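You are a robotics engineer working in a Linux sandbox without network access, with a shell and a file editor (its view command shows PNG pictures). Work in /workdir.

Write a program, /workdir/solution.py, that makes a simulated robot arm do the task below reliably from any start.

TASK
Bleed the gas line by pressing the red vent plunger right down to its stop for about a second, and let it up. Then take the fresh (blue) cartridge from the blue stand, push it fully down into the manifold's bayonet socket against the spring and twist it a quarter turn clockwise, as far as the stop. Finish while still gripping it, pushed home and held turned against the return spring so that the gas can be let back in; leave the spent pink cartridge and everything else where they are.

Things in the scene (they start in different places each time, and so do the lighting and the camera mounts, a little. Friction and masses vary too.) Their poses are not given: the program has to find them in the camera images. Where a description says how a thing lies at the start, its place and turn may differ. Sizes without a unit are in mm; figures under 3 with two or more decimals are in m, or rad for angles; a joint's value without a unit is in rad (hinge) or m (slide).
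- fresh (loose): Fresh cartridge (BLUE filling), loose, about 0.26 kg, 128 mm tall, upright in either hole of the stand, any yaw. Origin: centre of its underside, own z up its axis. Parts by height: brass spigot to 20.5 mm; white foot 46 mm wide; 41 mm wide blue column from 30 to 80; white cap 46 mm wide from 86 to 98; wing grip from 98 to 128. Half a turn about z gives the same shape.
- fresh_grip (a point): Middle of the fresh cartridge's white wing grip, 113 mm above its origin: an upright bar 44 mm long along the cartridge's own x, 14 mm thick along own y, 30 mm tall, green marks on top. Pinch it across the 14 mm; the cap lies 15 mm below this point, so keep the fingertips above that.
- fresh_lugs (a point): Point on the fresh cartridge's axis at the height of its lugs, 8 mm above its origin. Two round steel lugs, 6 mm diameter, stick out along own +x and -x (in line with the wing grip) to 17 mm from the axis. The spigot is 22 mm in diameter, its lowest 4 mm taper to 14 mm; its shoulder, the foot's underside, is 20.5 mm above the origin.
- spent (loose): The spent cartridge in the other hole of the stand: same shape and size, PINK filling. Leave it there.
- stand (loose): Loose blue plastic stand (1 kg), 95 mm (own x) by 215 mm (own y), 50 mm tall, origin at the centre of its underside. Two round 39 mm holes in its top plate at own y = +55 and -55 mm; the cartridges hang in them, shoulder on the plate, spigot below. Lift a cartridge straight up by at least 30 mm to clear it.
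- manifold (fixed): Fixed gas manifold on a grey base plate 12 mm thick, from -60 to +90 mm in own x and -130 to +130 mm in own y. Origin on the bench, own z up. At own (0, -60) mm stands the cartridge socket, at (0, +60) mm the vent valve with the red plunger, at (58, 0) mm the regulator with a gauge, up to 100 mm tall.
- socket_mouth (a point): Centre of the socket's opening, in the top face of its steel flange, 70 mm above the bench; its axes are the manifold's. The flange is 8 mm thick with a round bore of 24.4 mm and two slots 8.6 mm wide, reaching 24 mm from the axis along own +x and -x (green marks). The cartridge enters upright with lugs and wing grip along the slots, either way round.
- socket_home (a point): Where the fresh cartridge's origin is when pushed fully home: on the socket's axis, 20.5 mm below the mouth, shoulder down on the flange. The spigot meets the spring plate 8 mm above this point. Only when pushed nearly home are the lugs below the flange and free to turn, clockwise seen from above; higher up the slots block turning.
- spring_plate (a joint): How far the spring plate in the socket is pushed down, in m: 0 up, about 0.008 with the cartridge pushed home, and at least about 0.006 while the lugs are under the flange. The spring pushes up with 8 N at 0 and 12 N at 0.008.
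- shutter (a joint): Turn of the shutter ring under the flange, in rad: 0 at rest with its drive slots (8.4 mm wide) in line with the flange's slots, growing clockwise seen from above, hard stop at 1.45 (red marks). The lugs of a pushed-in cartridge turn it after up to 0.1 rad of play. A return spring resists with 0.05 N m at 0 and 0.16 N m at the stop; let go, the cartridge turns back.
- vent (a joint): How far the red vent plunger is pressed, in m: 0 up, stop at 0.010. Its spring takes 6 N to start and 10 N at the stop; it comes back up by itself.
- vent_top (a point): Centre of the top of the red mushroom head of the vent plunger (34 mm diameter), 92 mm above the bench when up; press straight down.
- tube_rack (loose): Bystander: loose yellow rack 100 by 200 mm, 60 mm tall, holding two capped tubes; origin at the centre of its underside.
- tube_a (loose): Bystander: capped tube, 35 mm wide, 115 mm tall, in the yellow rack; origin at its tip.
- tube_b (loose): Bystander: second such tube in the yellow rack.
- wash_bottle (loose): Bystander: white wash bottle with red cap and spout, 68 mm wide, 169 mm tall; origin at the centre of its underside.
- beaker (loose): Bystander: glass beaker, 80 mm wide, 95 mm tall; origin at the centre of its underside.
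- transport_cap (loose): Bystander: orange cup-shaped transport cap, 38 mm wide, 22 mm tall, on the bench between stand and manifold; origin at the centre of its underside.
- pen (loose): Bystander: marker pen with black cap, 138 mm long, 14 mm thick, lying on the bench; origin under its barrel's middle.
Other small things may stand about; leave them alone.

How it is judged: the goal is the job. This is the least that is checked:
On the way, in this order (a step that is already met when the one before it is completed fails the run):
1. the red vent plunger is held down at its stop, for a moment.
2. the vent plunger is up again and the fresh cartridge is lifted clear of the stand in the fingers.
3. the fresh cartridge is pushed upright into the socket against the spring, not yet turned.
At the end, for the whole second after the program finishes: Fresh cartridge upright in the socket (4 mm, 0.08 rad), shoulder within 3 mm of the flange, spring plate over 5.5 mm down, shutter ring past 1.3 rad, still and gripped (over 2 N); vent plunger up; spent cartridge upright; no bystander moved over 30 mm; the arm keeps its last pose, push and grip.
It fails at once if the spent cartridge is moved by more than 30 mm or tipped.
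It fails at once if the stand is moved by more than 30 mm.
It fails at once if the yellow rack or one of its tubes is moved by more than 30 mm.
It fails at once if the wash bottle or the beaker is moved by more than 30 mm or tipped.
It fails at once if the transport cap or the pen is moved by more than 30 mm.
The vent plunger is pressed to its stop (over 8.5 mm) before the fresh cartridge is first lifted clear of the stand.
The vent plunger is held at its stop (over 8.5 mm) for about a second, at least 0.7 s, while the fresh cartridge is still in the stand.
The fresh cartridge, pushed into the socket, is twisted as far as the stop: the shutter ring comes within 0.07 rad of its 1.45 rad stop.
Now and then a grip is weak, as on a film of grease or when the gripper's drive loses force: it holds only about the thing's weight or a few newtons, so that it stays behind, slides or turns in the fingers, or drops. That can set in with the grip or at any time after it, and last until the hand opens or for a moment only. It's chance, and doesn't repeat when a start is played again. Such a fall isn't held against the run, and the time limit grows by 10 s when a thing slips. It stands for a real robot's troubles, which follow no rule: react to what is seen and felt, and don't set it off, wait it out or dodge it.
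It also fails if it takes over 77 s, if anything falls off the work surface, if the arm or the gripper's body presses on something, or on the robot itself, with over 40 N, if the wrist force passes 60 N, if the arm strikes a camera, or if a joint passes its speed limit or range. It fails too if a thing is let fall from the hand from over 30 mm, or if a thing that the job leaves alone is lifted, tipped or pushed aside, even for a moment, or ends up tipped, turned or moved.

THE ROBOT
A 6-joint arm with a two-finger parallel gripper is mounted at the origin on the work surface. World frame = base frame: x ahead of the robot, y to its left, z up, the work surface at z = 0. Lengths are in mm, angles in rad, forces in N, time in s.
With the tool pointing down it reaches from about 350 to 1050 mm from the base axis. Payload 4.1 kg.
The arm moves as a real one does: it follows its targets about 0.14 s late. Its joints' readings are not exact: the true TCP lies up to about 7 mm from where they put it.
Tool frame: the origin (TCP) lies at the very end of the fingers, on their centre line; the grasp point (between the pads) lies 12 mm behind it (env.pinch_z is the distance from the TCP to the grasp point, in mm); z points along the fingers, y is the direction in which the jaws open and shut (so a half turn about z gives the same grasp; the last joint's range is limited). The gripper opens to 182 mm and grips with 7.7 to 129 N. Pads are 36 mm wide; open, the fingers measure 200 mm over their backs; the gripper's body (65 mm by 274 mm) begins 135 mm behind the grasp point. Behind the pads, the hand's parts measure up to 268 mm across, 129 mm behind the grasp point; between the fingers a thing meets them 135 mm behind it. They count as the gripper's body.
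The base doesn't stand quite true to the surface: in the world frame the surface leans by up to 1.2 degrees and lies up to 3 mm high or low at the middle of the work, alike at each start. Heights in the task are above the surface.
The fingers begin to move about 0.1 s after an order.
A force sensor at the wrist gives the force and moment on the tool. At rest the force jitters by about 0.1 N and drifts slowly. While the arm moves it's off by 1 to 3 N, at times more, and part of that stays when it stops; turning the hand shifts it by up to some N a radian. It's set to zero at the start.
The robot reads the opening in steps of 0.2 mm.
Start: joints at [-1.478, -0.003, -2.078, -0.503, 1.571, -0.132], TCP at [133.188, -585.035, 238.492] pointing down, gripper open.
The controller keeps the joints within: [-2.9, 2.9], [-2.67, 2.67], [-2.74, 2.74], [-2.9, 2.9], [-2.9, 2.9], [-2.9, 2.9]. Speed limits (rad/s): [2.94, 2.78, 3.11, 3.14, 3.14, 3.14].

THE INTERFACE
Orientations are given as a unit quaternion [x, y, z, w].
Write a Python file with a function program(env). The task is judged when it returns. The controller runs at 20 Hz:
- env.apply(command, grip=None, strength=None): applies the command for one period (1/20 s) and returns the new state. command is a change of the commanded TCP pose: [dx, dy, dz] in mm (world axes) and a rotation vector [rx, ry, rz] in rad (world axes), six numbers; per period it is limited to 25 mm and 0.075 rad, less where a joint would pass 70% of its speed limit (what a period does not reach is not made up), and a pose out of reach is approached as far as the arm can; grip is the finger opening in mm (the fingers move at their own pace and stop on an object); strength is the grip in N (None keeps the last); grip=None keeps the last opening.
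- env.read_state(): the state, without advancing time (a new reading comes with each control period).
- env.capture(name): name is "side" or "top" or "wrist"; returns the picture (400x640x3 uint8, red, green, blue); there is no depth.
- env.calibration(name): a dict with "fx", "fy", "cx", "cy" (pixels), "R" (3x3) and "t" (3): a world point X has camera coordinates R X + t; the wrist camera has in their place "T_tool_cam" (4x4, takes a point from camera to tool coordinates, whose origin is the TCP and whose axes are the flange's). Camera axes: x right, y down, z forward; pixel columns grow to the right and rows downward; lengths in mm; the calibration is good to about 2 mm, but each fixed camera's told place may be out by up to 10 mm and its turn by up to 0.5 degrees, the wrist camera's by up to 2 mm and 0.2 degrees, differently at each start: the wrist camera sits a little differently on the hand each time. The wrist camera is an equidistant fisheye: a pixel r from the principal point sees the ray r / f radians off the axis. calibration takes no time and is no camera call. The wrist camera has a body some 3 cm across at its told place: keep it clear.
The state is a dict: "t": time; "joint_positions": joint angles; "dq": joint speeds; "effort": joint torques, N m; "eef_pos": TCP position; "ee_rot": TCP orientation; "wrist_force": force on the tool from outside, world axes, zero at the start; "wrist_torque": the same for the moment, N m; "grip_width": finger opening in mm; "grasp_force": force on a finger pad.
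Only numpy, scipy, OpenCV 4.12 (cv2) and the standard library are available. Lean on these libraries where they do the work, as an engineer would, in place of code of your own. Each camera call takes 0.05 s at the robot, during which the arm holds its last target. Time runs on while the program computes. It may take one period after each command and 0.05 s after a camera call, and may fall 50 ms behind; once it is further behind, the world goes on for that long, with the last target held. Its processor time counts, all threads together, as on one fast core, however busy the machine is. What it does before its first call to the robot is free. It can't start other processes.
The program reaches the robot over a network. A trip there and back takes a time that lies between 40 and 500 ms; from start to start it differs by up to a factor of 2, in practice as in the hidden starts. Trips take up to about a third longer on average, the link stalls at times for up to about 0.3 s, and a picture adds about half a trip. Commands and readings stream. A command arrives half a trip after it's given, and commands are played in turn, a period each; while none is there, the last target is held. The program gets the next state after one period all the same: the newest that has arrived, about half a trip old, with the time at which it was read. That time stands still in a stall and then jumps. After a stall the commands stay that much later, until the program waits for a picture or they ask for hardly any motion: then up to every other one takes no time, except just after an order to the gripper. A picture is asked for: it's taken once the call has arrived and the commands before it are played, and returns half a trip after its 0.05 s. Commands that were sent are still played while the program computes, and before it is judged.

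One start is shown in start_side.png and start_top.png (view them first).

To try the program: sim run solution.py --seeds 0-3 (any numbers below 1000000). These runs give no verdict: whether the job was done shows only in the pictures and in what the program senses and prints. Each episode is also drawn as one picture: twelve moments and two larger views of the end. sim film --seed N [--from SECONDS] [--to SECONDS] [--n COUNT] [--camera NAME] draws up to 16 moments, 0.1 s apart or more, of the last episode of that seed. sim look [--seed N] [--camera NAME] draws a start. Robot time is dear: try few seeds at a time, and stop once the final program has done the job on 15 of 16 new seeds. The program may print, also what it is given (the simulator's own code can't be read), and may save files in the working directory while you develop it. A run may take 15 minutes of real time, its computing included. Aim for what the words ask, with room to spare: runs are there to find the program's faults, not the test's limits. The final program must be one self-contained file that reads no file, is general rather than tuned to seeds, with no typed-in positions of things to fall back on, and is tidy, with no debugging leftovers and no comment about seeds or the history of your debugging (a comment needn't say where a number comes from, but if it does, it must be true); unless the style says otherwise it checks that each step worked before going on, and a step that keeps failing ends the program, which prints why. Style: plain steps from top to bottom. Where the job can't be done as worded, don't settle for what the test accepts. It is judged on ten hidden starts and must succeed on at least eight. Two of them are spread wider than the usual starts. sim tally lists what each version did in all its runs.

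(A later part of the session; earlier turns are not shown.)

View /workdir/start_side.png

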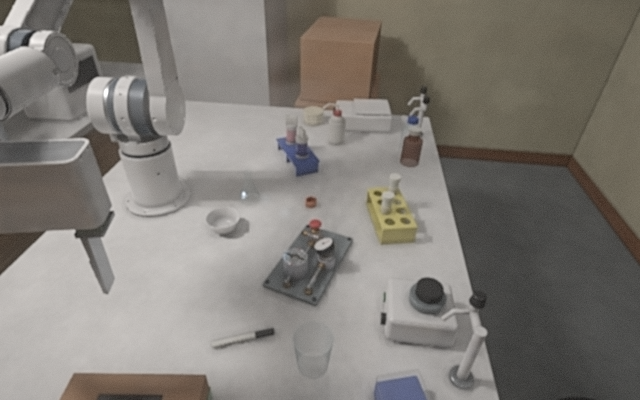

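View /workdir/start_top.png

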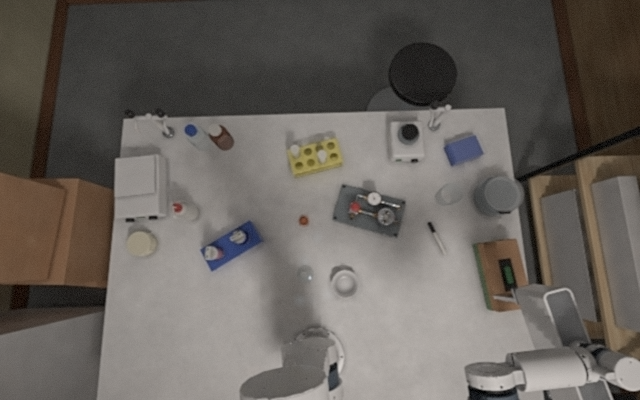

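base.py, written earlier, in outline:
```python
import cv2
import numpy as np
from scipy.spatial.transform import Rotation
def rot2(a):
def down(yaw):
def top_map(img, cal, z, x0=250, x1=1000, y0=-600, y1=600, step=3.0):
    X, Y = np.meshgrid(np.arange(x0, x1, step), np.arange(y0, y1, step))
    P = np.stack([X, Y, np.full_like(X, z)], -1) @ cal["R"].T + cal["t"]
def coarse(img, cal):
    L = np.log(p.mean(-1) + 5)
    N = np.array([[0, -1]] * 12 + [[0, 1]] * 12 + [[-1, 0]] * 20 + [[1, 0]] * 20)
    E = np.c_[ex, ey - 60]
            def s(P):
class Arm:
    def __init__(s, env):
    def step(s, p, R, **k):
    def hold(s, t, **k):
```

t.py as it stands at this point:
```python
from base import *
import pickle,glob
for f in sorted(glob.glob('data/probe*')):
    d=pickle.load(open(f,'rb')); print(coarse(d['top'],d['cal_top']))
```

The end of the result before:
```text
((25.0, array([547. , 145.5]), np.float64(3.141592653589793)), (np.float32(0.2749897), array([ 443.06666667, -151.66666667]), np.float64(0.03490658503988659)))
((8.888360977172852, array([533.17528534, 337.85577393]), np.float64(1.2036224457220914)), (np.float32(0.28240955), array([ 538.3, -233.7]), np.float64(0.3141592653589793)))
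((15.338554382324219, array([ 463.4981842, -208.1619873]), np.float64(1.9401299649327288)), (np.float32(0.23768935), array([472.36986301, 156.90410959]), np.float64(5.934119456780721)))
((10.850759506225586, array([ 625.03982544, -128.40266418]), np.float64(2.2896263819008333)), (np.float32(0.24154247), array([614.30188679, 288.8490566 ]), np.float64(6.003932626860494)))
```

```bash
cd /workdir; time sim run probe2.py --seeds 1-3; python3 -c "
import cv2,numpy as np,pickle,glob
for k,f in enumerate(sorted(glob.glob('data/p2*'))):
    D=pickle.load(open(f,'rb')); im=[s[1][...,::-1] for s in D['shots']]; im.append(D['side'][...,::-1])
    print(D['coarse'])
    for s in D['shots']: print(s[2]['t'],s[2]['eef_pos']-s[3],s[2]['wrist_force'],s[2]['joint_positions'].round(2))
    cv2.imwrite(f'm{k}.png',np.vstack([np.hstack(im[i:i+3]) for i in (0,3,6)]))"
```

View /workdir/m0.png

View /workdir/m1.png

```text
seed 1: ran (16.33 s, 0.07 s of it while the program computed)
  peaks (forces smoothed over 0.04 s; joint_speed as a share of its limit): {'wrist_N': 2.94, 'joint_speed': 0.25}
seed 2: ran (16.23 s, 0.05 s of it while the program computed)
  peaks (forces smoothed over 0.04 s; joint_speed as a share of its limit): {'wrist_N': 2.52, 'joint_speed': 0.3}
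seed 3: ran (14.82 s)
  peaks (forces smoothed over 0.04 s; joint_speed as a share of its limit): {'wrist_N': 2.62, 'joint_speed': 0.3}
seed 1 drawn, picture: /workdir/pics/film_7_1.png
seed 2 drawn, picture: /workdir/pics/film_7_2.png
seed 3 drawn, picture: /workdir/pics/film_7_3.png
3 run
(array([547. , 145.5]), np.float64(3.141592653589793), array([ 443.06666667, -151.66666667]), np.float64(0.03490658503988664))
3.1833 [-0.17733428 -1.16617917  1.51377817] [-1.39568198 -0.17799464 -0.08036278] [-0.66 -0.34 -2.39 -0.48  1.57 -0.69]
4.5167 [ 0.14305978 -0.6711632   1.14468901] [-2.00324969  0.17257682 -0.39133094] [-0.59 -0.28 -2.6  -0.75  1.57 -0.63]
5.9333 [0.06373409 0.02432677 0.47060734] [-1.38859687  0.4069828  -0.27036894] [-0.8  -0.1  -2.47 -0.8   1.57 -0.83]
7.0167 [-0.24984442 -0.17375726 -0.34734696] [-1.89125570e+00  1.11925163e-01 -1.69615453e-03] [-0.75 -0.02 -2.47 -0.88  1.57 -0.79]
8.3833 [ 0.03784551 -0.35784276  0.76378313] [-1.83025583 -0.23204145 -0.07147404] [-0.75 -0.26 -2.32 -0.49  1.57 -0.79]
10.7833 [-0.35239175  0.07991661  0.64370715] [-1.82627974  0.07582136 -0.33911976] [ 0.14 -0.29 -2.34 -0.47  1.57  0.14]
12.0583 [-0.11514776 -0.71753792 -0.02766278] [-1.77230053 -0.02712649 -0.071249  ] [ 0.24 -0.08 -2.29 -0.63  1.57  0.24]
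13.4667 [-0.12958887 -0.24226455  0.79305194] [-1.49946526  0.17785048 -0.15761709] [ 0.02 -0.04 -2.25 -0.64  1.57  0.02]
(array([ 625.03982544, -128.40266418]), np.float64(2.2896263819008333), array([614.30188679, 288.8490566 ]), np.float64(-0.2792526803190931))
5.2333 [-0.02569166 -0.31279333  1.13044659] [-0.01997235  1.60091816 -0.0711687 ] [ 0.28  0.04 -2.08 -0.55  1.57  0.56]
6.5583 [ 0.29585413 -0.48316038  0.59397222] [ 0.0835054   1.45794394 -0.11880012] [ 0.36  0.21 -2.13 -0.78  1.57  0.64]
7.9917 [ 0.2298026  -0.22044406  1.05018659] [-0.25934687  1.64756935 -0.19232787] [ 0.19  0.06 -2.32 -0.81  1.57  0.47]
9.075 [-0.23605461 -1.35005811 -0.4145339 ] [-0.32098886  1.52213354  0.07917035] [ 0.19  0.15 -2.28 -0.86  1.57  0.47]
10.4583 [ 0.14544536 -1.28500087  0.36311547] [-0.00231905  1.45637268 -0.05764461] [ 0.19 -0.06 -2.15 -0.52  1.57  0.47]
12.1917 [-0.51961967  0.62837594  0.37627306] [0.1711199 0.9319598 0.0893292] [-0.24 -0.07 -2.16 -0.52  1.57  0.61]
13.4667 [-0.33226821 -0.25260656 -0.23954879] [ 0.00975218  0.65353836 -0.0105058 ] [-0.21  0.14 -2.06 -0.63  1.57  0.64]
14.9 [0.31672375 0.03361272 0.804342  ] [0.33027851 0.87014159 0.13847775] [-0.4   0.08 -2.13 -0.63  1.57  0.45]
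(array([533.17528534, 337.85577393]), np.float64(1.2036224457220914), array([ 538.3, -233.7]), np.float64(0.3141592653589793))
3.6917 [-0.47273435 -0.83653242  0.77480781] [ 0.56110595  6.61644945 -0.01084216] [-0.66  0.02 -2.1  -0.55  1.57 -0.98]
5.0583 [ 0.56423861 -0.52767119  1.05668949] [0.6012372  6.69504386 0.4373897 ] [-0.64  0.06 -2.32 -0.81  1.57 -0.95]
6.525 [ 0.08586354 -0.05136869  0.24021244] [ 0.77861002  6.51001284 -0.00902426] [-0.75  0.24 -2.09 -0.77  1.57 -1.06]
7.6167 [ 0.17005917 -0.5799035   0.34736031] [ 0.30692973  6.86351096 -0.11024189] [-0.71  0.29 -2.1  -0.82  1.57 -1.03]
9.025 [-0.19360024 -0.1258472  -0.4032023 ] [ 0.65310375  6.6253451  -0.13874272] [-0.71  0.11 -1.98 -0.52  1.57 -1.03]
12.2 [-0.16929159 -0.36114726  0.68352417] [-2.90492537  8.1294418  -0.21822587] [ 0.33 -0.08 -2.18 -0.52  1.57 -0.88]
13.5167 [ 0.07286976 -0.01661927  0.70171675] [-3.03060127  8.33490206  0.29161972] [ 0.45 -0.03 -2.24 -0.64  1.57 -0.76]
14.9833 [-0.10166408 -0.67469178  0.33543431] [-2.88589756  8.40741188  0.15457522] [ 0.38  0.2  -1.99 -0.61  1.57 -0.82]

real	0m47.367s
user	0m0.060s
sys	0m0.020s
```

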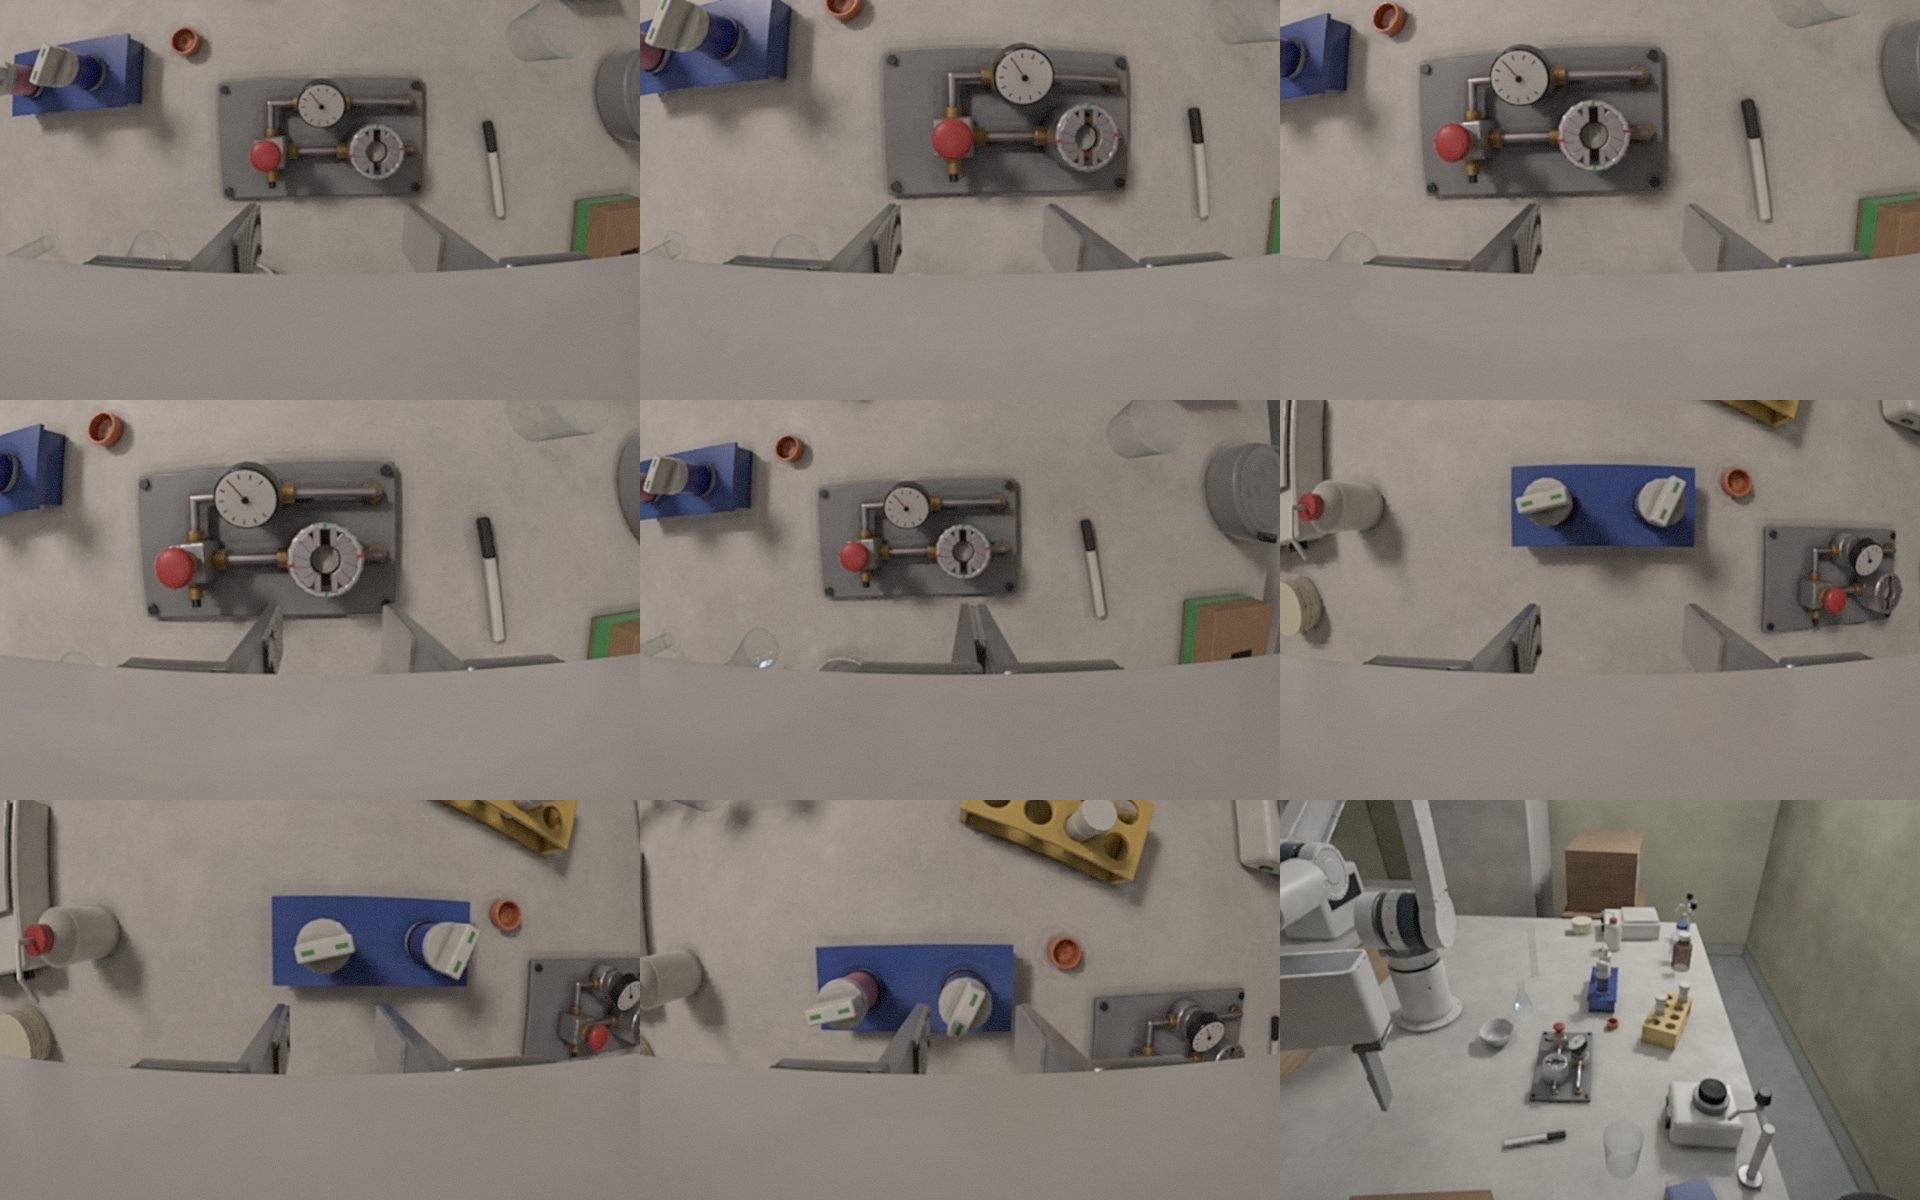

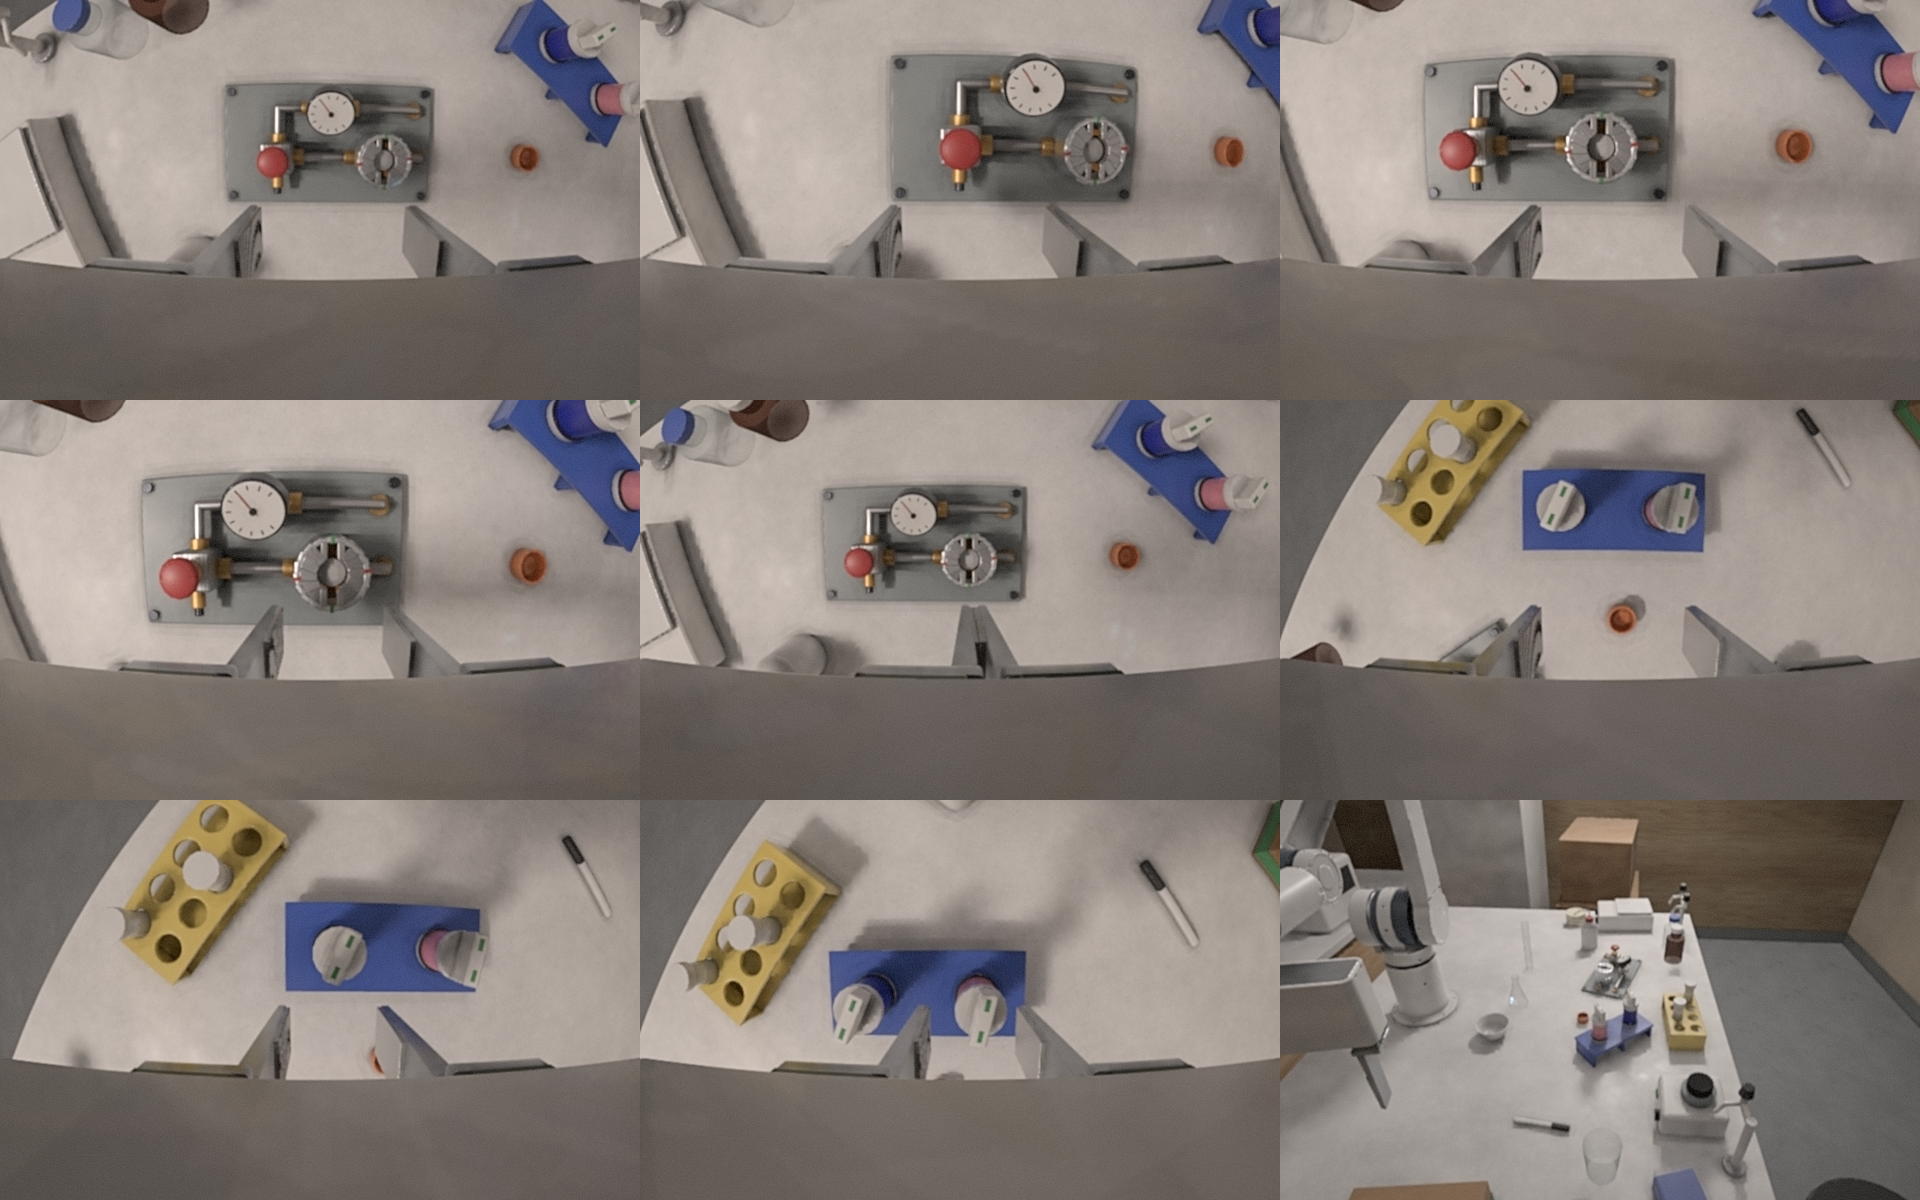

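```bash
cd /workdir; cat > vis.py <<'E'
from base import *
import pickle,glob
class View:
    def __init__(s,img,state,cal):
        s.img=img; s.cal=cal
        T=cal['T_tool_cam']; R=Rotation.from_quat(state['ee_rot']).as_matrix()
        s.R=R@T[:3,:3]; s.o=state['eef_pos']+R@T[:3,3]
        s.f=np.array([cal['fx'],cal['fy']]); s.c=np.array([cal['cx'],cal['cy']])
    def project(s,P):
        q=(P-s.o)@s.R; r=np.hypot(q[...,0],q[...,1])+1e-9
        return s.c+s.f*q[...,:2]*(np.arctan2(r,q[...,2])/r)[...,None]
    def ray(s,uv):
        a=(np.asarray(uv)-s.c)/s.f; th=np.linalg.norm(a,axis=-1,keepdims=True)+1e-9
        return np.concatenate([a*np.sin(th)/th,np.cos(th)],-1)@s.R.T
    def hit(s,uv,z):
        d=s.ray(uv); return s.o+d*((z-s.o[2])/d[...,2:])
    def patch(s,c,z,yaw,half,step):
        g=np.arange(-half,half+step/2,step); X,Y=np.meshgrid(g,g)
        P=np.stack([X,Y],-1)@rot2(yaw).T+c[:2]
        uv=s.project(np.dstack([P,np.full_like(X,z)])).astype(np.float32)
        return cv2.remap(s.img,uv[...,0],uv[...,1],cv2.INTER_CUBIC)
DS=[pickle.load(open(f,'rb')) for f in sorted(glob.glob('data/p2*'))]
E
cat > t.py <<'E'
from vis import *
rows=[]
for D in DS:
    sc,sa,vent,ma=D['coarse']; V=[View(s[1],s[2],D['cal']) for s in D['shots']]
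    sock=vent+rot2(ma)@[0,-120]; a=(sa+np.pi/2)%np.pi-np.pi/2
    rows.append(np.hstack([V[2].patch(sock,70,ma,48,.2),V[3].patch(sock,70,ma,48,.2),V[1].patch(vent,88,ma,48,.2),V[7].patch(sc+rot2(a)@[0,-55],157.5,a,48,.2)]))
cv2.imwrite('m.png',np.vstack(rows)[...,::-1])
E
python3 t.py
```

View /workdir/m.png

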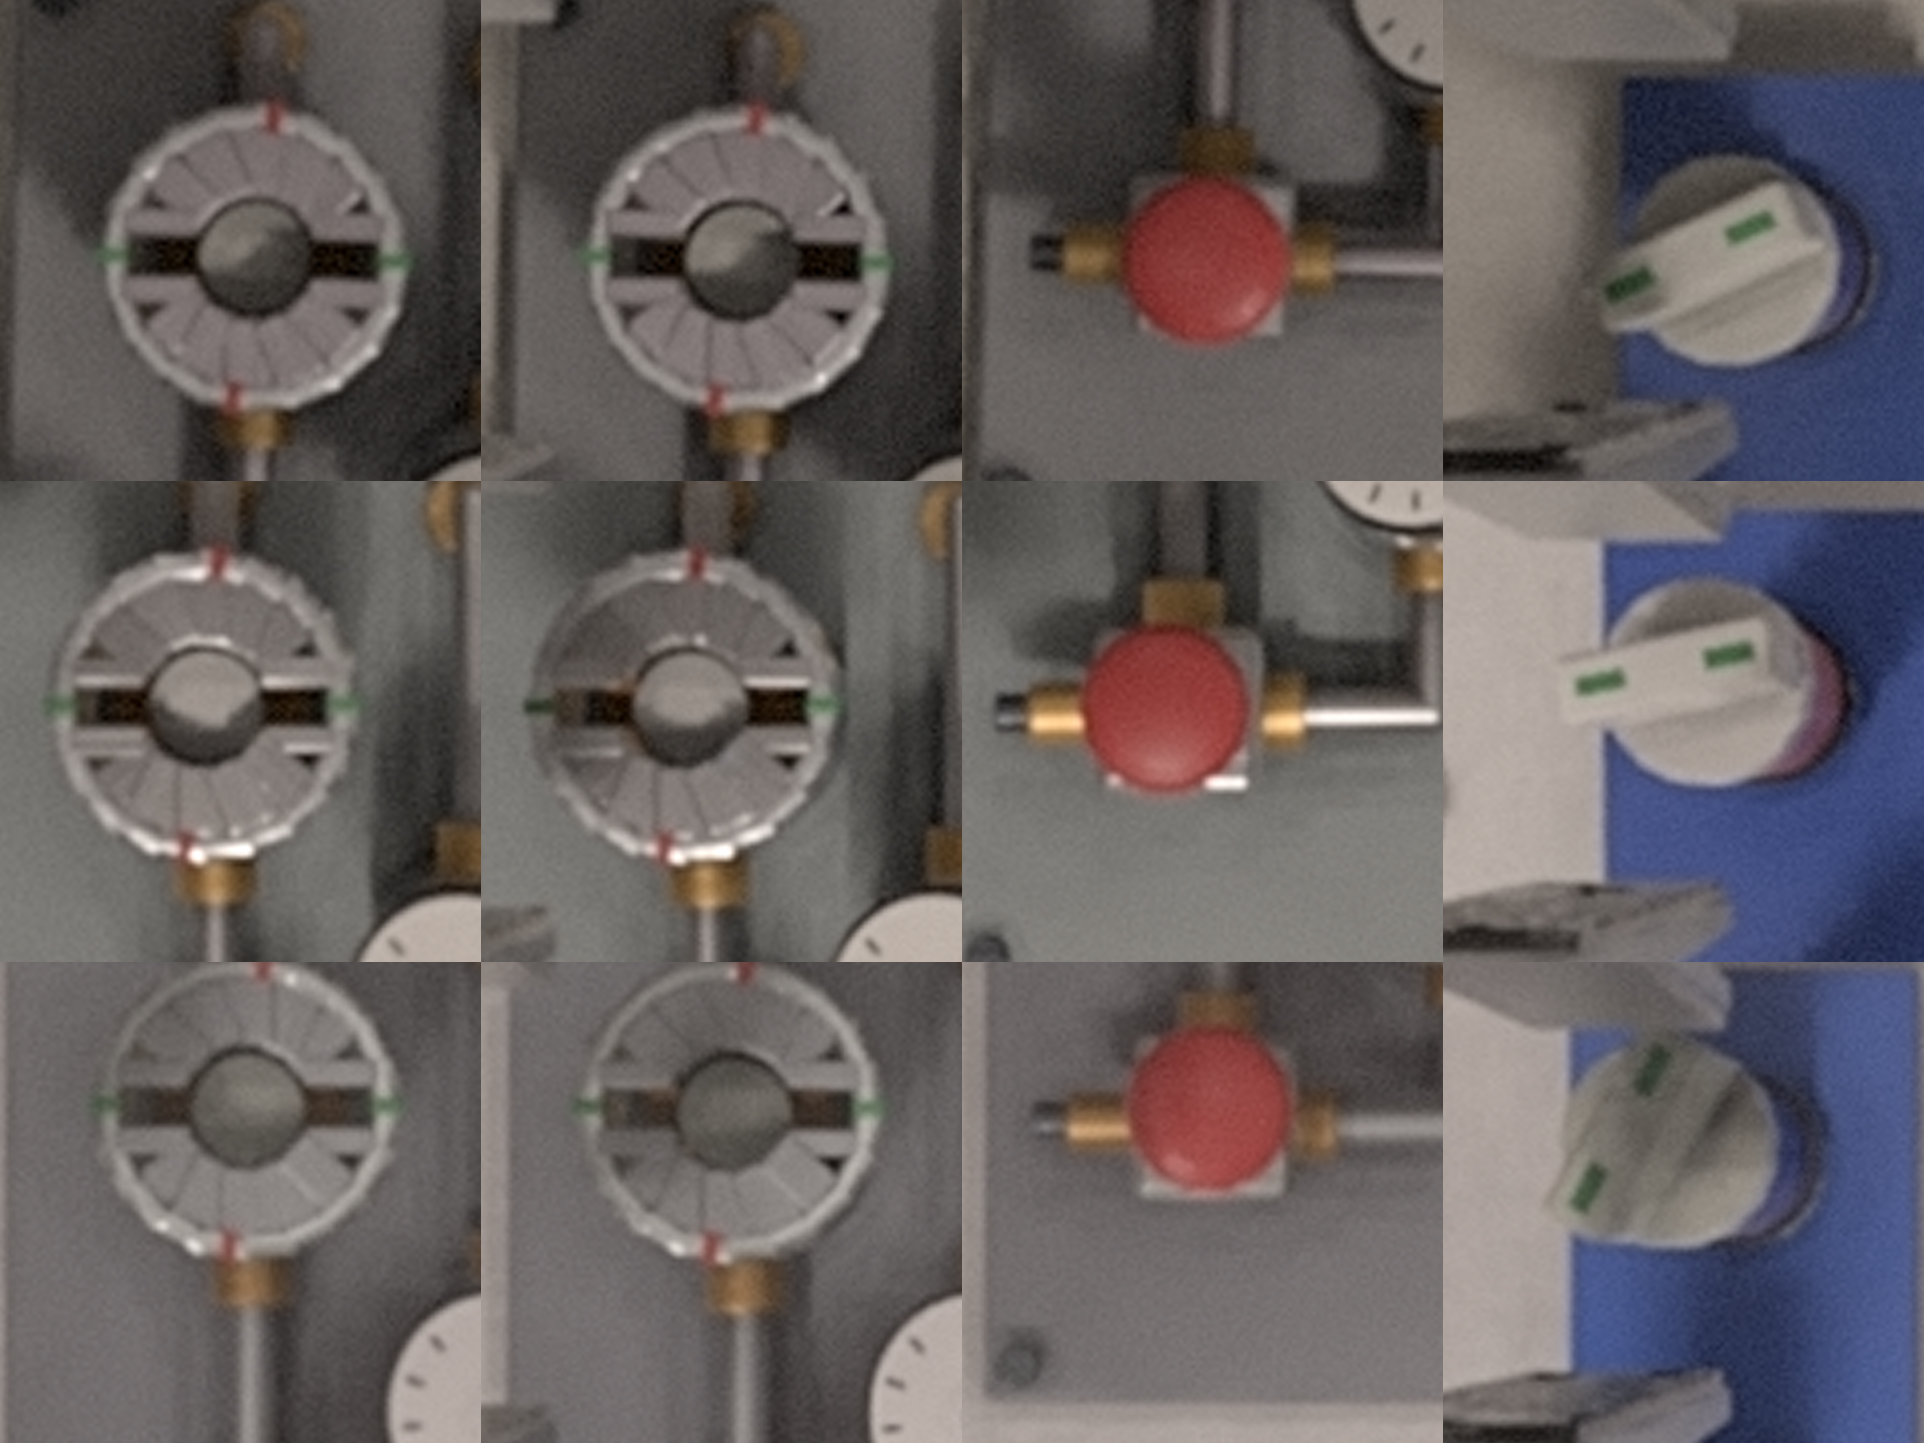

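```bash
cd /workdir; cat >> vis.py <<'E'
from scipy.optimize import least_squares
from scipy import ndimage
def chroma(img,kind):
    r,g,b=np.moveaxis(img.astype(np.float32),-1,0)
    return {'green':g-(r+b)/2,'red':r-g-np.abs(g-b),'dark':-(r+g+b)/3}[kind]
def blob(v,P,kind,rad,sig=.8):
    u=v.project(P); px=rad*v.f[0]/np.linalg.norm(P-v.o)
    s=cv2.GaussianBlur(chroma(v.img,kind),(0,0),sig)
    Y,X=np.mgrid[:400,:640]; m=np.hypot(X-u[0],Y-u[1])<px
    bg=np.percentile(s[m],30 if rad<25 else 30); s=np.where(m,s-bg,0); k=np.unravel_index(s.argmax(),s.shape); pk=s[k]
    lab,_=ndimage.label(s>.35*pk); w=(lab==lab[k])*np.clip(s-.35*pk,0,(.3 if rad>20 else 1)*pk)
    return np.array(ndimage.center_of_mass(w)[::-1]),pk
def tri(rays):
    A=sum(np.eye(3)-np.outer(d,d) for o,d in rays); b=sum((np.eye(3)-np.outer(d,d))@o for o,d in rays)
    P=np.linalg.solve(A,b); return P,[np.linalg.norm(np.cross(P-o,d)) for o,d in rays]
E
cat > t.py <<'E'
from vis import *
np.set_printoptions(precision=2,suppress=True,linewidth=200)
for D in DS:
    sc,sa,vent,ma=D['coarse']; V=[View(s[1],s[2],D['cal']) for s in D['shots']][:5]
    vent=tri([(v.o,v.ray(blob(v,np.r_[vent,88],'red',45)[0])) for v in V])[0]
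    M={'g+':([28.5,-120,70],'green',10),'g-':([-28.5,-120,70],'green',10),'r+':([3.4,-148.3,70],'red',10),'r-':([-3.4,-91.7,70],'red',10),'vent':([0,0,88],'red',28),'hub':([58,-60,100],'dark',10)}
    out={}
    for k,(p,kind,rad) in M.items():
        P=np.r_[vent[:2]+rot2(ma)@p[:2],p[2]]
        b=[blob(v,P,kind,rad) for v in V]
        Q,res=tri([(v.o,v.ray(u)) for v,(u,pk) in zip(V,b)]); out[k]=Q
        print(k,Q,np.array(res),np.array([x[1] for x in b]))
    c=(out['g+']+out['g-']+out['r+']+out['r-'])/4; d=out['vent']-c; a=np.arctan2(d[1],d[0])-np.pi/2
    for k,Q in out.items(): print('   ',k,rot2(-a)@(Q-c)[:2],Q[2]-c[2])
    a=(sa+np.pi/2)%np.pi-np.pi/2
E
python3 t.py
```

```text
g+ [ 477.8  -266.2    72.98] [0.41 0.77 0.1  0.5  0.87] [14.21 20.09 20.07 20.71 13.03]
g- [ 421.9  -269.61   72.21] [0.41 0.61 0.05 0.5  0.68] [13.29 18.04 17.95 19.59 12.55]
r+ [ 454.97 -295.47   72.9 ] [0.29 0.81 0.14 0.4  0.9 ] [21.41 32.53 32.31 38.48 20.55]
r- [ 444.95 -240.55   72.92] [0.46 0.87 0.11 0.62 0.95] [24.74 35.   34.91 39.76 22.35]
vent [ 443.   -147.39   87.3 ] [0.23 0.82 0.15 0.32 0.85] [78.01 81.23 82.18 86.37 77.78]
hub [ 495.83 -205.13   87.52] [0.38 0.84 0.27 0.14 0.82] [106.52 109.41 113.24 113.86 101.97]
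    g+ [27.95  0.16] 0.22530257460296355
    g- [-28.05  -0.05] -0.5416345048848825
    r+ [  3.48 -27.76] 0.1484690640289017
    r- [-3.38 27.65] 0.16786286625300306
    vent [ -0.   120.76] 14.541061534440018
    hub [49.44 60.1 ] 14.768598250824482
g+ [600.13 164.31  74.85] [0.4  0.19 0.29 0.6  0.65] [12.79 16.8  18.27 21.58 12.67]
g- [546.04 180.15  74.05] [0.32 0.46 0.4  0.6  0.71] [ 9.37 13.73 17.5  10.28 11.85]
r+ [568.46 144.1   74.09] [0.53 0.33 0.16 0.73 0.61] [18.72 27.44 39.08 35.56 24.66]
r- [577.57 199.75  74.42] [0.51 0.29 0.25 0.64 0.7 ] [27.85 31.79 32.3  39.44 22.36]
vent [606.89 288.26  90.85] [0.39 0.46 0.25 0.41 0.74] [84.98 87.95 84.58 89.11 81.73]
hub [638.31 215.99  90.64] [0.44 0.39 0.37 0.54 0.83] [131.82 132.33 133.62 134.99 130.32]
    g+ [28.18  0.11] 0.49498589501467904
    g- [-28.19   0.19] -0.29718618537009434
    r+ [  3.41 -28.14] -0.26350450515637647
    r- [-3.4  27.84] 0.06570479551179176
    vent [ -0. 121.] 16.499291759112438
    hub [50.38 60.41] 16.291067360663376
g+ [ 608.9  -357.01   72.3 ] [0.49 0.58 0.07 0.64 0.66] [10.12 12.88 17.27 19.59 11.77]
g- [ 556.12 -374.44   72.02] [0.42 0.4  0.1  0.67 0.63] [ 8.66 11.59 14.07 14.57  8.68]
r+ [ 594.5  -391.35   72.43] [0.5  0.52 0.11 0.79 0.76] [20.35 24.39 31.6  31.68 21.5 ]
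r- [ 570.59 -340.24   72.55] [0.35 0.56 0.12 0.59 0.71] [20.6  25.82 35.27 38.28 19.53]
vent [ 544.69 -251.18   87.49] [0.45 0.89 0.16 0.39 0.71] [78.88 80.08 91.51 94.12 81.29]
hub [ 611.44 -292.93   87.46] [0.6  0.78 0.37 0.37 0.61] [107.41  91.88 107.9  113.43 101.85]
    g+ [27.78  0.04] -0.028961263051641595
    g- [-27.79   0.04] -0.3029667102642293
    r+ [  3.34 -28.05] 0.10615120502761499
    r- [-3.33 27.97] 0.22577676828825588
    vent [  0.   120.66] 15.164687811865974
    hub [50.29 60.09] 15.131507787965035
```

```bash
cd /workdir; cat >> vis.py <<'E'
def edges(v,R,c):
    t=np.linspace(0,1,16)[1:-1,None]; C=np.array([[-60,-70],[90,-70],[90,190],[-60,190]],float)
    L=cv2.GaussianBlur(v.img.astype(np.float32),(0,0),.6).mean(-1)
    out=[]; s=np.arange(-5,5.01,.25)
    for i in range(4):
        a,b=C[i],C[(i+1)%4]; d=(b-a)/np.linalg.norm(b-a); n=np.array([d[1],-d[0]])
        for p in a+t*(b-a):
            P=p+s[:,None,None]*n+np.linspace(-5,5,7)[None,:,None]*d
            uv=v.project(np.dstack([P,np.full(P.shape[:2],-58.)])@R.T+c).astype(np.float32)
            pr=cv2.remap(L,uv[...,0],uv[...,1],cv2.INTER_CUBIC).mean(1)
            g=ndimage.gaussian_filter1d(pr,1.5,order=1); k=g.argmax()
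            if 0<k<len(s)-1 and g[k]>.5: out.append((uv[k,3],n,n@a))
    return out
MOD={'g+':([28,0,0],'green',10),'g-':([-28,0,0],'green',10),'r+':([3.37,-27.8,0],'red',10),'r-':([-3.37,27.8,0],'red',10),'vent':([0,120,15.5],'red',28),'hub':([50,60,15.5],'dark',10)}
def fit(v,vent,ma,show=False):
    vent=v.hit(blob(v,np.r_[vent,88],'red',45)[0],88)
    R=Rotation.from_euler('z',ma).as_matrix(); c=vent-R@MOD['vent'][0]
    P=np.array([m[0] for m in MOD.values()],float); U=np.array([blob(v,c+R@m[0],m[1],m[2])[0] for m in MOD.values()])
    x=np.r_[c,0,0,ma]
    def pose(x): return (Rotation.from_rotvec([x[3],x[4],0])*Rotation.from_euler('z',x[5])).as_matrix(),x[:3]
    def res(x,E):
        R,c=pose(x); r=(v.project(P@R.T+c)-U).ravel()
        if not E: return np.r_[r,x[3:5]*100]
        o=(v.o-c)@R; d=v.ray(np.array([e[0] for e in E]))@R; q=o+d*((-58-o[2])/d[:,2:])
        return np.r_[r,.4*((q[:,:2]*np.array([e[1] for e in E])).sum(1)-np.array([e[2] for e in E])-x[6])]
    x=least_squares(res,x,args=([],)).x; x0=x.copy()
    E=edges(v,*pose(x))
    f=least_squares(res,np.r_[x,0],args=(E,),loss='soft_l1',f_scale=.2)
    return x0,f.x,f.fun,E
E
cat > t.py <<'E'
from vis import *
np.set_printoptions(precision=2,suppress=True,linewidth=200)
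for D in DS:
    sc,sa,vent,ma=D['coarse']; V=[View(s[1],s[2],D['cal']) for s in D['shots']][:5]
    for v in V:
        x0,x,r,E=fit(v,vent,ma)
        print(x0[:3],x[:3],np.degrees(x[3:6]),x[6].round(2),r[:12],len(E),np.median(abs(r[12:])).round(2))
    print()
E
python3 t.py
```

```text
[ 449.61 -268.     73.52] [ 449.5  -268.39   72.03] [-1.45  1.07  3.45] 2.16 [ 0.02  0.02  0.2   0.09  0.14  0.2  -0.27  0.2   1.11  0.02 -0.14 -0.62] 56 0.23
[ 450.52 -267.47   72.99] [ 450.55 -268.27   70.89] [-0.69  1.1   3.41] 1.74 [-0.35  0.23  0.19 -0.19 -0.29  0.19 -0.16  0.18  1.33  0.09  0.13 -0.87] 56 0.17
[ 449.72 -267.99   71.71] [ 449.78 -268.04   71.99] [-1.47  1.18  3.44] 2.37 [ 0.11  0.28  0.07  0.16 -0.06  0.11  0.04  0.06  1.57 -0.03 -0.26 -1.13] 56 0.15
[ 450.02 -267.64   71.75] [ 450.27 -267.68   73.12] [-1.56  1.12  3.67] 1.71 [-0.05  0.01  0.3   0.3  -0.01 -0.01  0.23  0.11  1.21  0.23 -0.98 -1.33] 55 0.28
[ 448.92 -268.07   72.1 ] [ 449.   -268.26   73.16] [-1.57  1.07  3.5 ] 1.92 [ 0.12  0.04  0.2   0.35  0.35  0.07 -0.14  0.08  0.95  0.07 -0.35 -0.86] 56 0.23

[573.5  172.12  76.71] [573.65 172.27  78.44] [ -0.21  -1.13 -16.37] -0.64 [ 0.23 -0.03  0.2   0.09  0.11  0.37 -0.17  0.19 -0.03  0.12 -0.09 -0.63] 56 0.17
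[573.13 173.24  76.64] [573.34 173.57  77.62] [ -0.19  -0.97 -16.35] -0.96 [ 0.14  0.12 -0.05 -0.04 -0.04  0.1  -0.29  0.09 -0.06  0.17  0.31 -1.07] 56 0.15
[573.18 172.37  76.2 ] [573.18 172.14  78.11] [ -0.22  -0.82 -16.38] -0.85 [ 0.52 -0.04  0.45  0.61  0.19  0.26 -0.16 -0.07  0.07  0.04 -0.47 -1.25] 56 0.2
[573.25 172.76  75.67] [573.34 172.67  76.55] [ -0.25  -1.01 -16.32] -0.65 [ 0.23 -0.02  0.21  0.37  0.11  0.16 -0.14 -0.02  0.32  0.07 -0.61 -0.69] 55 0.14
[573.05 171.49  76.79] [573.6  170.57  85.16] [ -1.14  -0.71 -16.2 ] -1.05 [ 1.05 -0.34  1.08  0.48  1.44  0.18  0.27  0.2  -0.8   0.24 -0.79 -1.19] 56 0.43

[ 582.37 -365.81   73.74] [ 582.34 -366.09   72.47] [-0.18 -0.67 18.26] -0.66 [-0.02 -0.16 -0.1   0.48 -0.3  -0.    0.06  0.08  0.7  -0.06  0.01 -0.26] 56 0.07
[ 582.74 -365.05   72.83] [ 582.93 -365.52   71.61] [ 0.26 -0.44 18.03] -0.48 [ 0.1  -0.13 -0.31  0.02 -0.61  0.1  -0.09 -0.06  0.96  0.04  1.11 -0.89] 56 0.11
[ 582.32 -365.77   71.95] [ 582.33 -365.84   70.95] [-0.33 -0.67 18.09] -0.25 [ 0.12 -0.   -0.1   0.19 -0.35  0.25  0.35 -0.03  1.22 -0.22 -0.11 -0.54] 56 0.16
[ 582.48 -365.16   71.89] [ 582.49 -365.22   71.3 ] [-0.41 -1.16 18.19] 0.22 [ 0.08 -0.04  0.01 -0.   -0.26  0.25  0.17 -0.03  1.18 -0.1  -0.35 -0.37] 56 0.49
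[ 582.08 -366.25   73.33] [ 581.94 -366.4    70.93] [-0.38 -0.74 18.11] -0.03 [ 0.08 -0.01 -0.12  0.24 -0.43  0.12  0.12 -0.02  1.11 -0.3  -0.04 -0.19] 56 0.14
```

```bash
cd /workdir; cat > t.py <<'E'
from vis import *
rows=[]
for D in DS:
    sc,sa,vent,ma=D['coarse']; V=[View(s[1],s[2],D['cal']) for s in D['shots']][:5]
    v=V[2]; x0,x,r,E=fit(v,vent,ma)
    p=v.patch(x0[:2]+rot2(x0[5])@[15,60],x0[2]-58,x0[5],145,.3)[:,160:-160]
    rows.append(p)
cv2.imwrite('m.png',np.clip(np.hstack(rows)[...,::-1]*1.4,0,255))
E
python3 t.py
```

View /workdir/m.png

```text
[ WARN:0@2.148] global loadsave.cpp:1063 imwrite_ Unsupported depth image for selected encoder is fallbacked to CV_8U.
```

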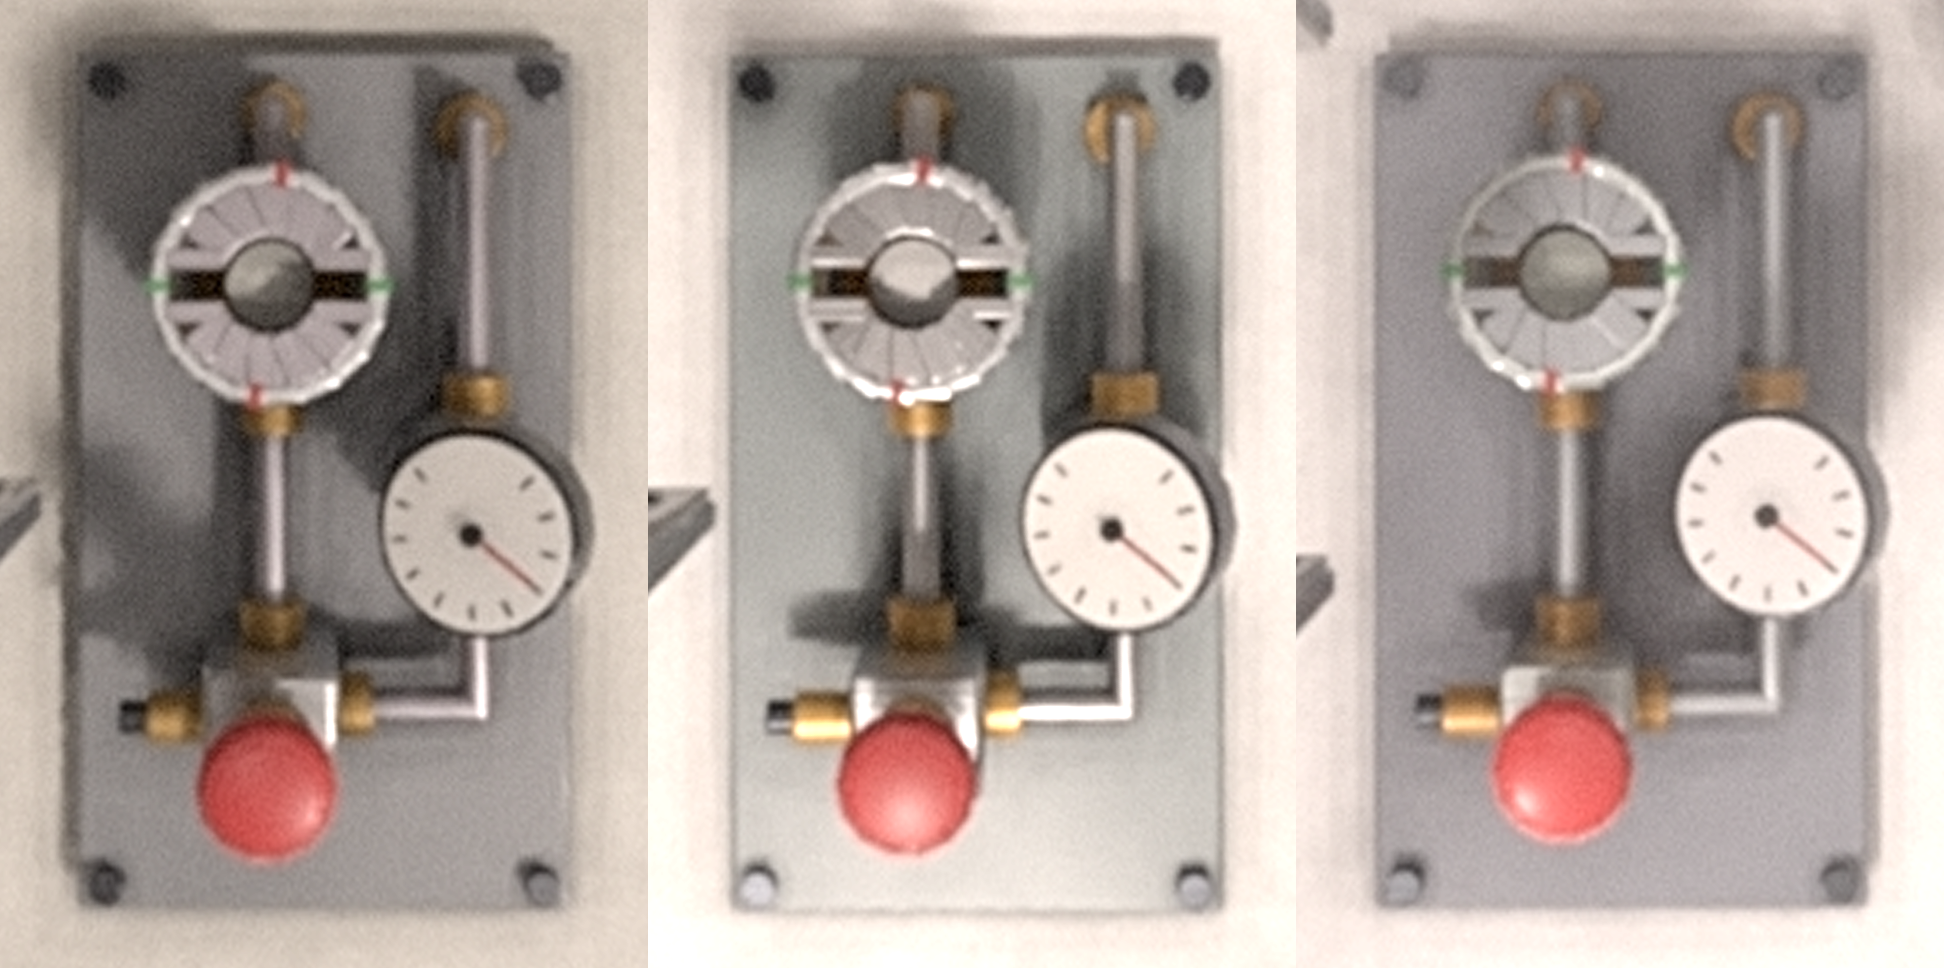

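```bash
cd /workdir; cat >> vis.py <<'E'
def spots(v,kind,thr):
    s=cv2.GaussianBlur(chroma(v.img,kind),(0,0),.8)
    r,g,b=np.moveaxis(cv2.GaussianBlur(v.img.astype(np.float32),(0,0),.8),-1,0)
    lab,n=ndimage.label((np.minimum(g-r,g-b)>thr))
    out=[]
    for i,sl in enumerate(ndimage.find_objects(lab)):
        m=lab==i+1
        if 8<m.sum()<300: out.append(ndimage.center_of_mass(m)[::-1])
    return np.array(out)
E
cat > t.py <<'E'
from vis import *
np.set_printoptions(precision=2,suppress=True,linewidth=200)
for D in DS:
    sc,sa,vent,ma=D['coarse']; V=[View(s[1],s[2],D['cal']) for s in D['shots']][5:]
    P=V[0].hit(spots(V[0],'green',10),160); P=P[np.linalg.norm(P[:,:2]-sc,axis=1)<110]
    P=P[np.argsort(P[:,:2]@rot2(sa)[:,1])]
    B=[[blob(v,p,'green',10) for v in V] for p in P]
    Q=[tri([(v.o,v.ray(u[0])) for v,u in zip(V,b)]) for b in B]
    for q,b in zip(Q,B): print(q[0],np.array(q[1]),np.array([x[1] for x in b]))
    Q=np.array([q[0] for q in Q]); z=Q[:,2].mean()
    for j,v in enumerate(V):
        H=np.array([v.hit(b[j][0],z) for b in B]); n=np.linalg.norm
        print('  ',n(H[0]-H[1]).round(2),n(H[2]-H[3]).round(2),(n(H[0]+H[1]-H[2]-H[3])/2).round(2), H[:2].mean(0),np.degrees(np.arctan2(*(H[0]-H[1])[1::-1])).round(1))
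E
python3 t.py
```

```text
[547.3  217.31 162.76] [0.33 0.39 0.64] [25.72 28.41 27.62]
[552.9  191.76 163.03] [0.28 0.37 0.6 ] [23.28 27.98 26.23]
[538.46  99.47 163.04] [0.11 0.24 0.34] [23.72 24.99 16.72]
[562.07  88.54 163.82] [0.17 0.36 0.42] [23.69 24.1  25.8 ]
   26.08 26.23 110.62 [550.39 204.53 163.16] 102.3
   26.17 26.15 110.72 [550.33 204.86 163.16] 102.4
   25.98 25.8 110.25 [549.67 204.07 163.16] 102.3
[653.88 -83.94 159.6 ] [0.55 0.45 0.38] [25.97 20.25 25.31]
[ 661.38 -108.96  159.65] [0.55 0.41 0.41] [22.42 22.24 23.18]
[ 567.67 -157.56  159.82] [0.39 0.36 0.19] [19.82 21.52 26.79]
[ 580.51 -180.36  160.51] [0.43 0.37 0.26] [20.44 18.33 26.35]
   26.09 26.3 110.79 [657.98 -96.86 159.9 ] 106.7
   26.14 26.23 110.77 [657.68 -96.02 159.9 ] 106.7
   26.03 25.95 110.39 [657.22 -96.61 159.9 ] 106.6
[606.67 305.43 165.32] [0.45 0.5  0.08] [20.47 17.71  9.72]
[580.48 302.01 166.17] [0.38 0.47 0.16] [17.7  15.38 16.21]
[496.52 331.22 163.66] [0.27 0.49 0.24] [19.35 19.91 24.97]
[484.5  354.27 163.51] [0.27 0.47 0.21] [19.28 20.89 22.54]
   26.03 25.9 110.23 [593.62 303.31 164.67] 7.9
   26.34 25.89 110.99 [594.3  303.79 164.67] 7.9
   26.72 25.91 109.94 [593.45 303.31 164.67] 7.9
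```

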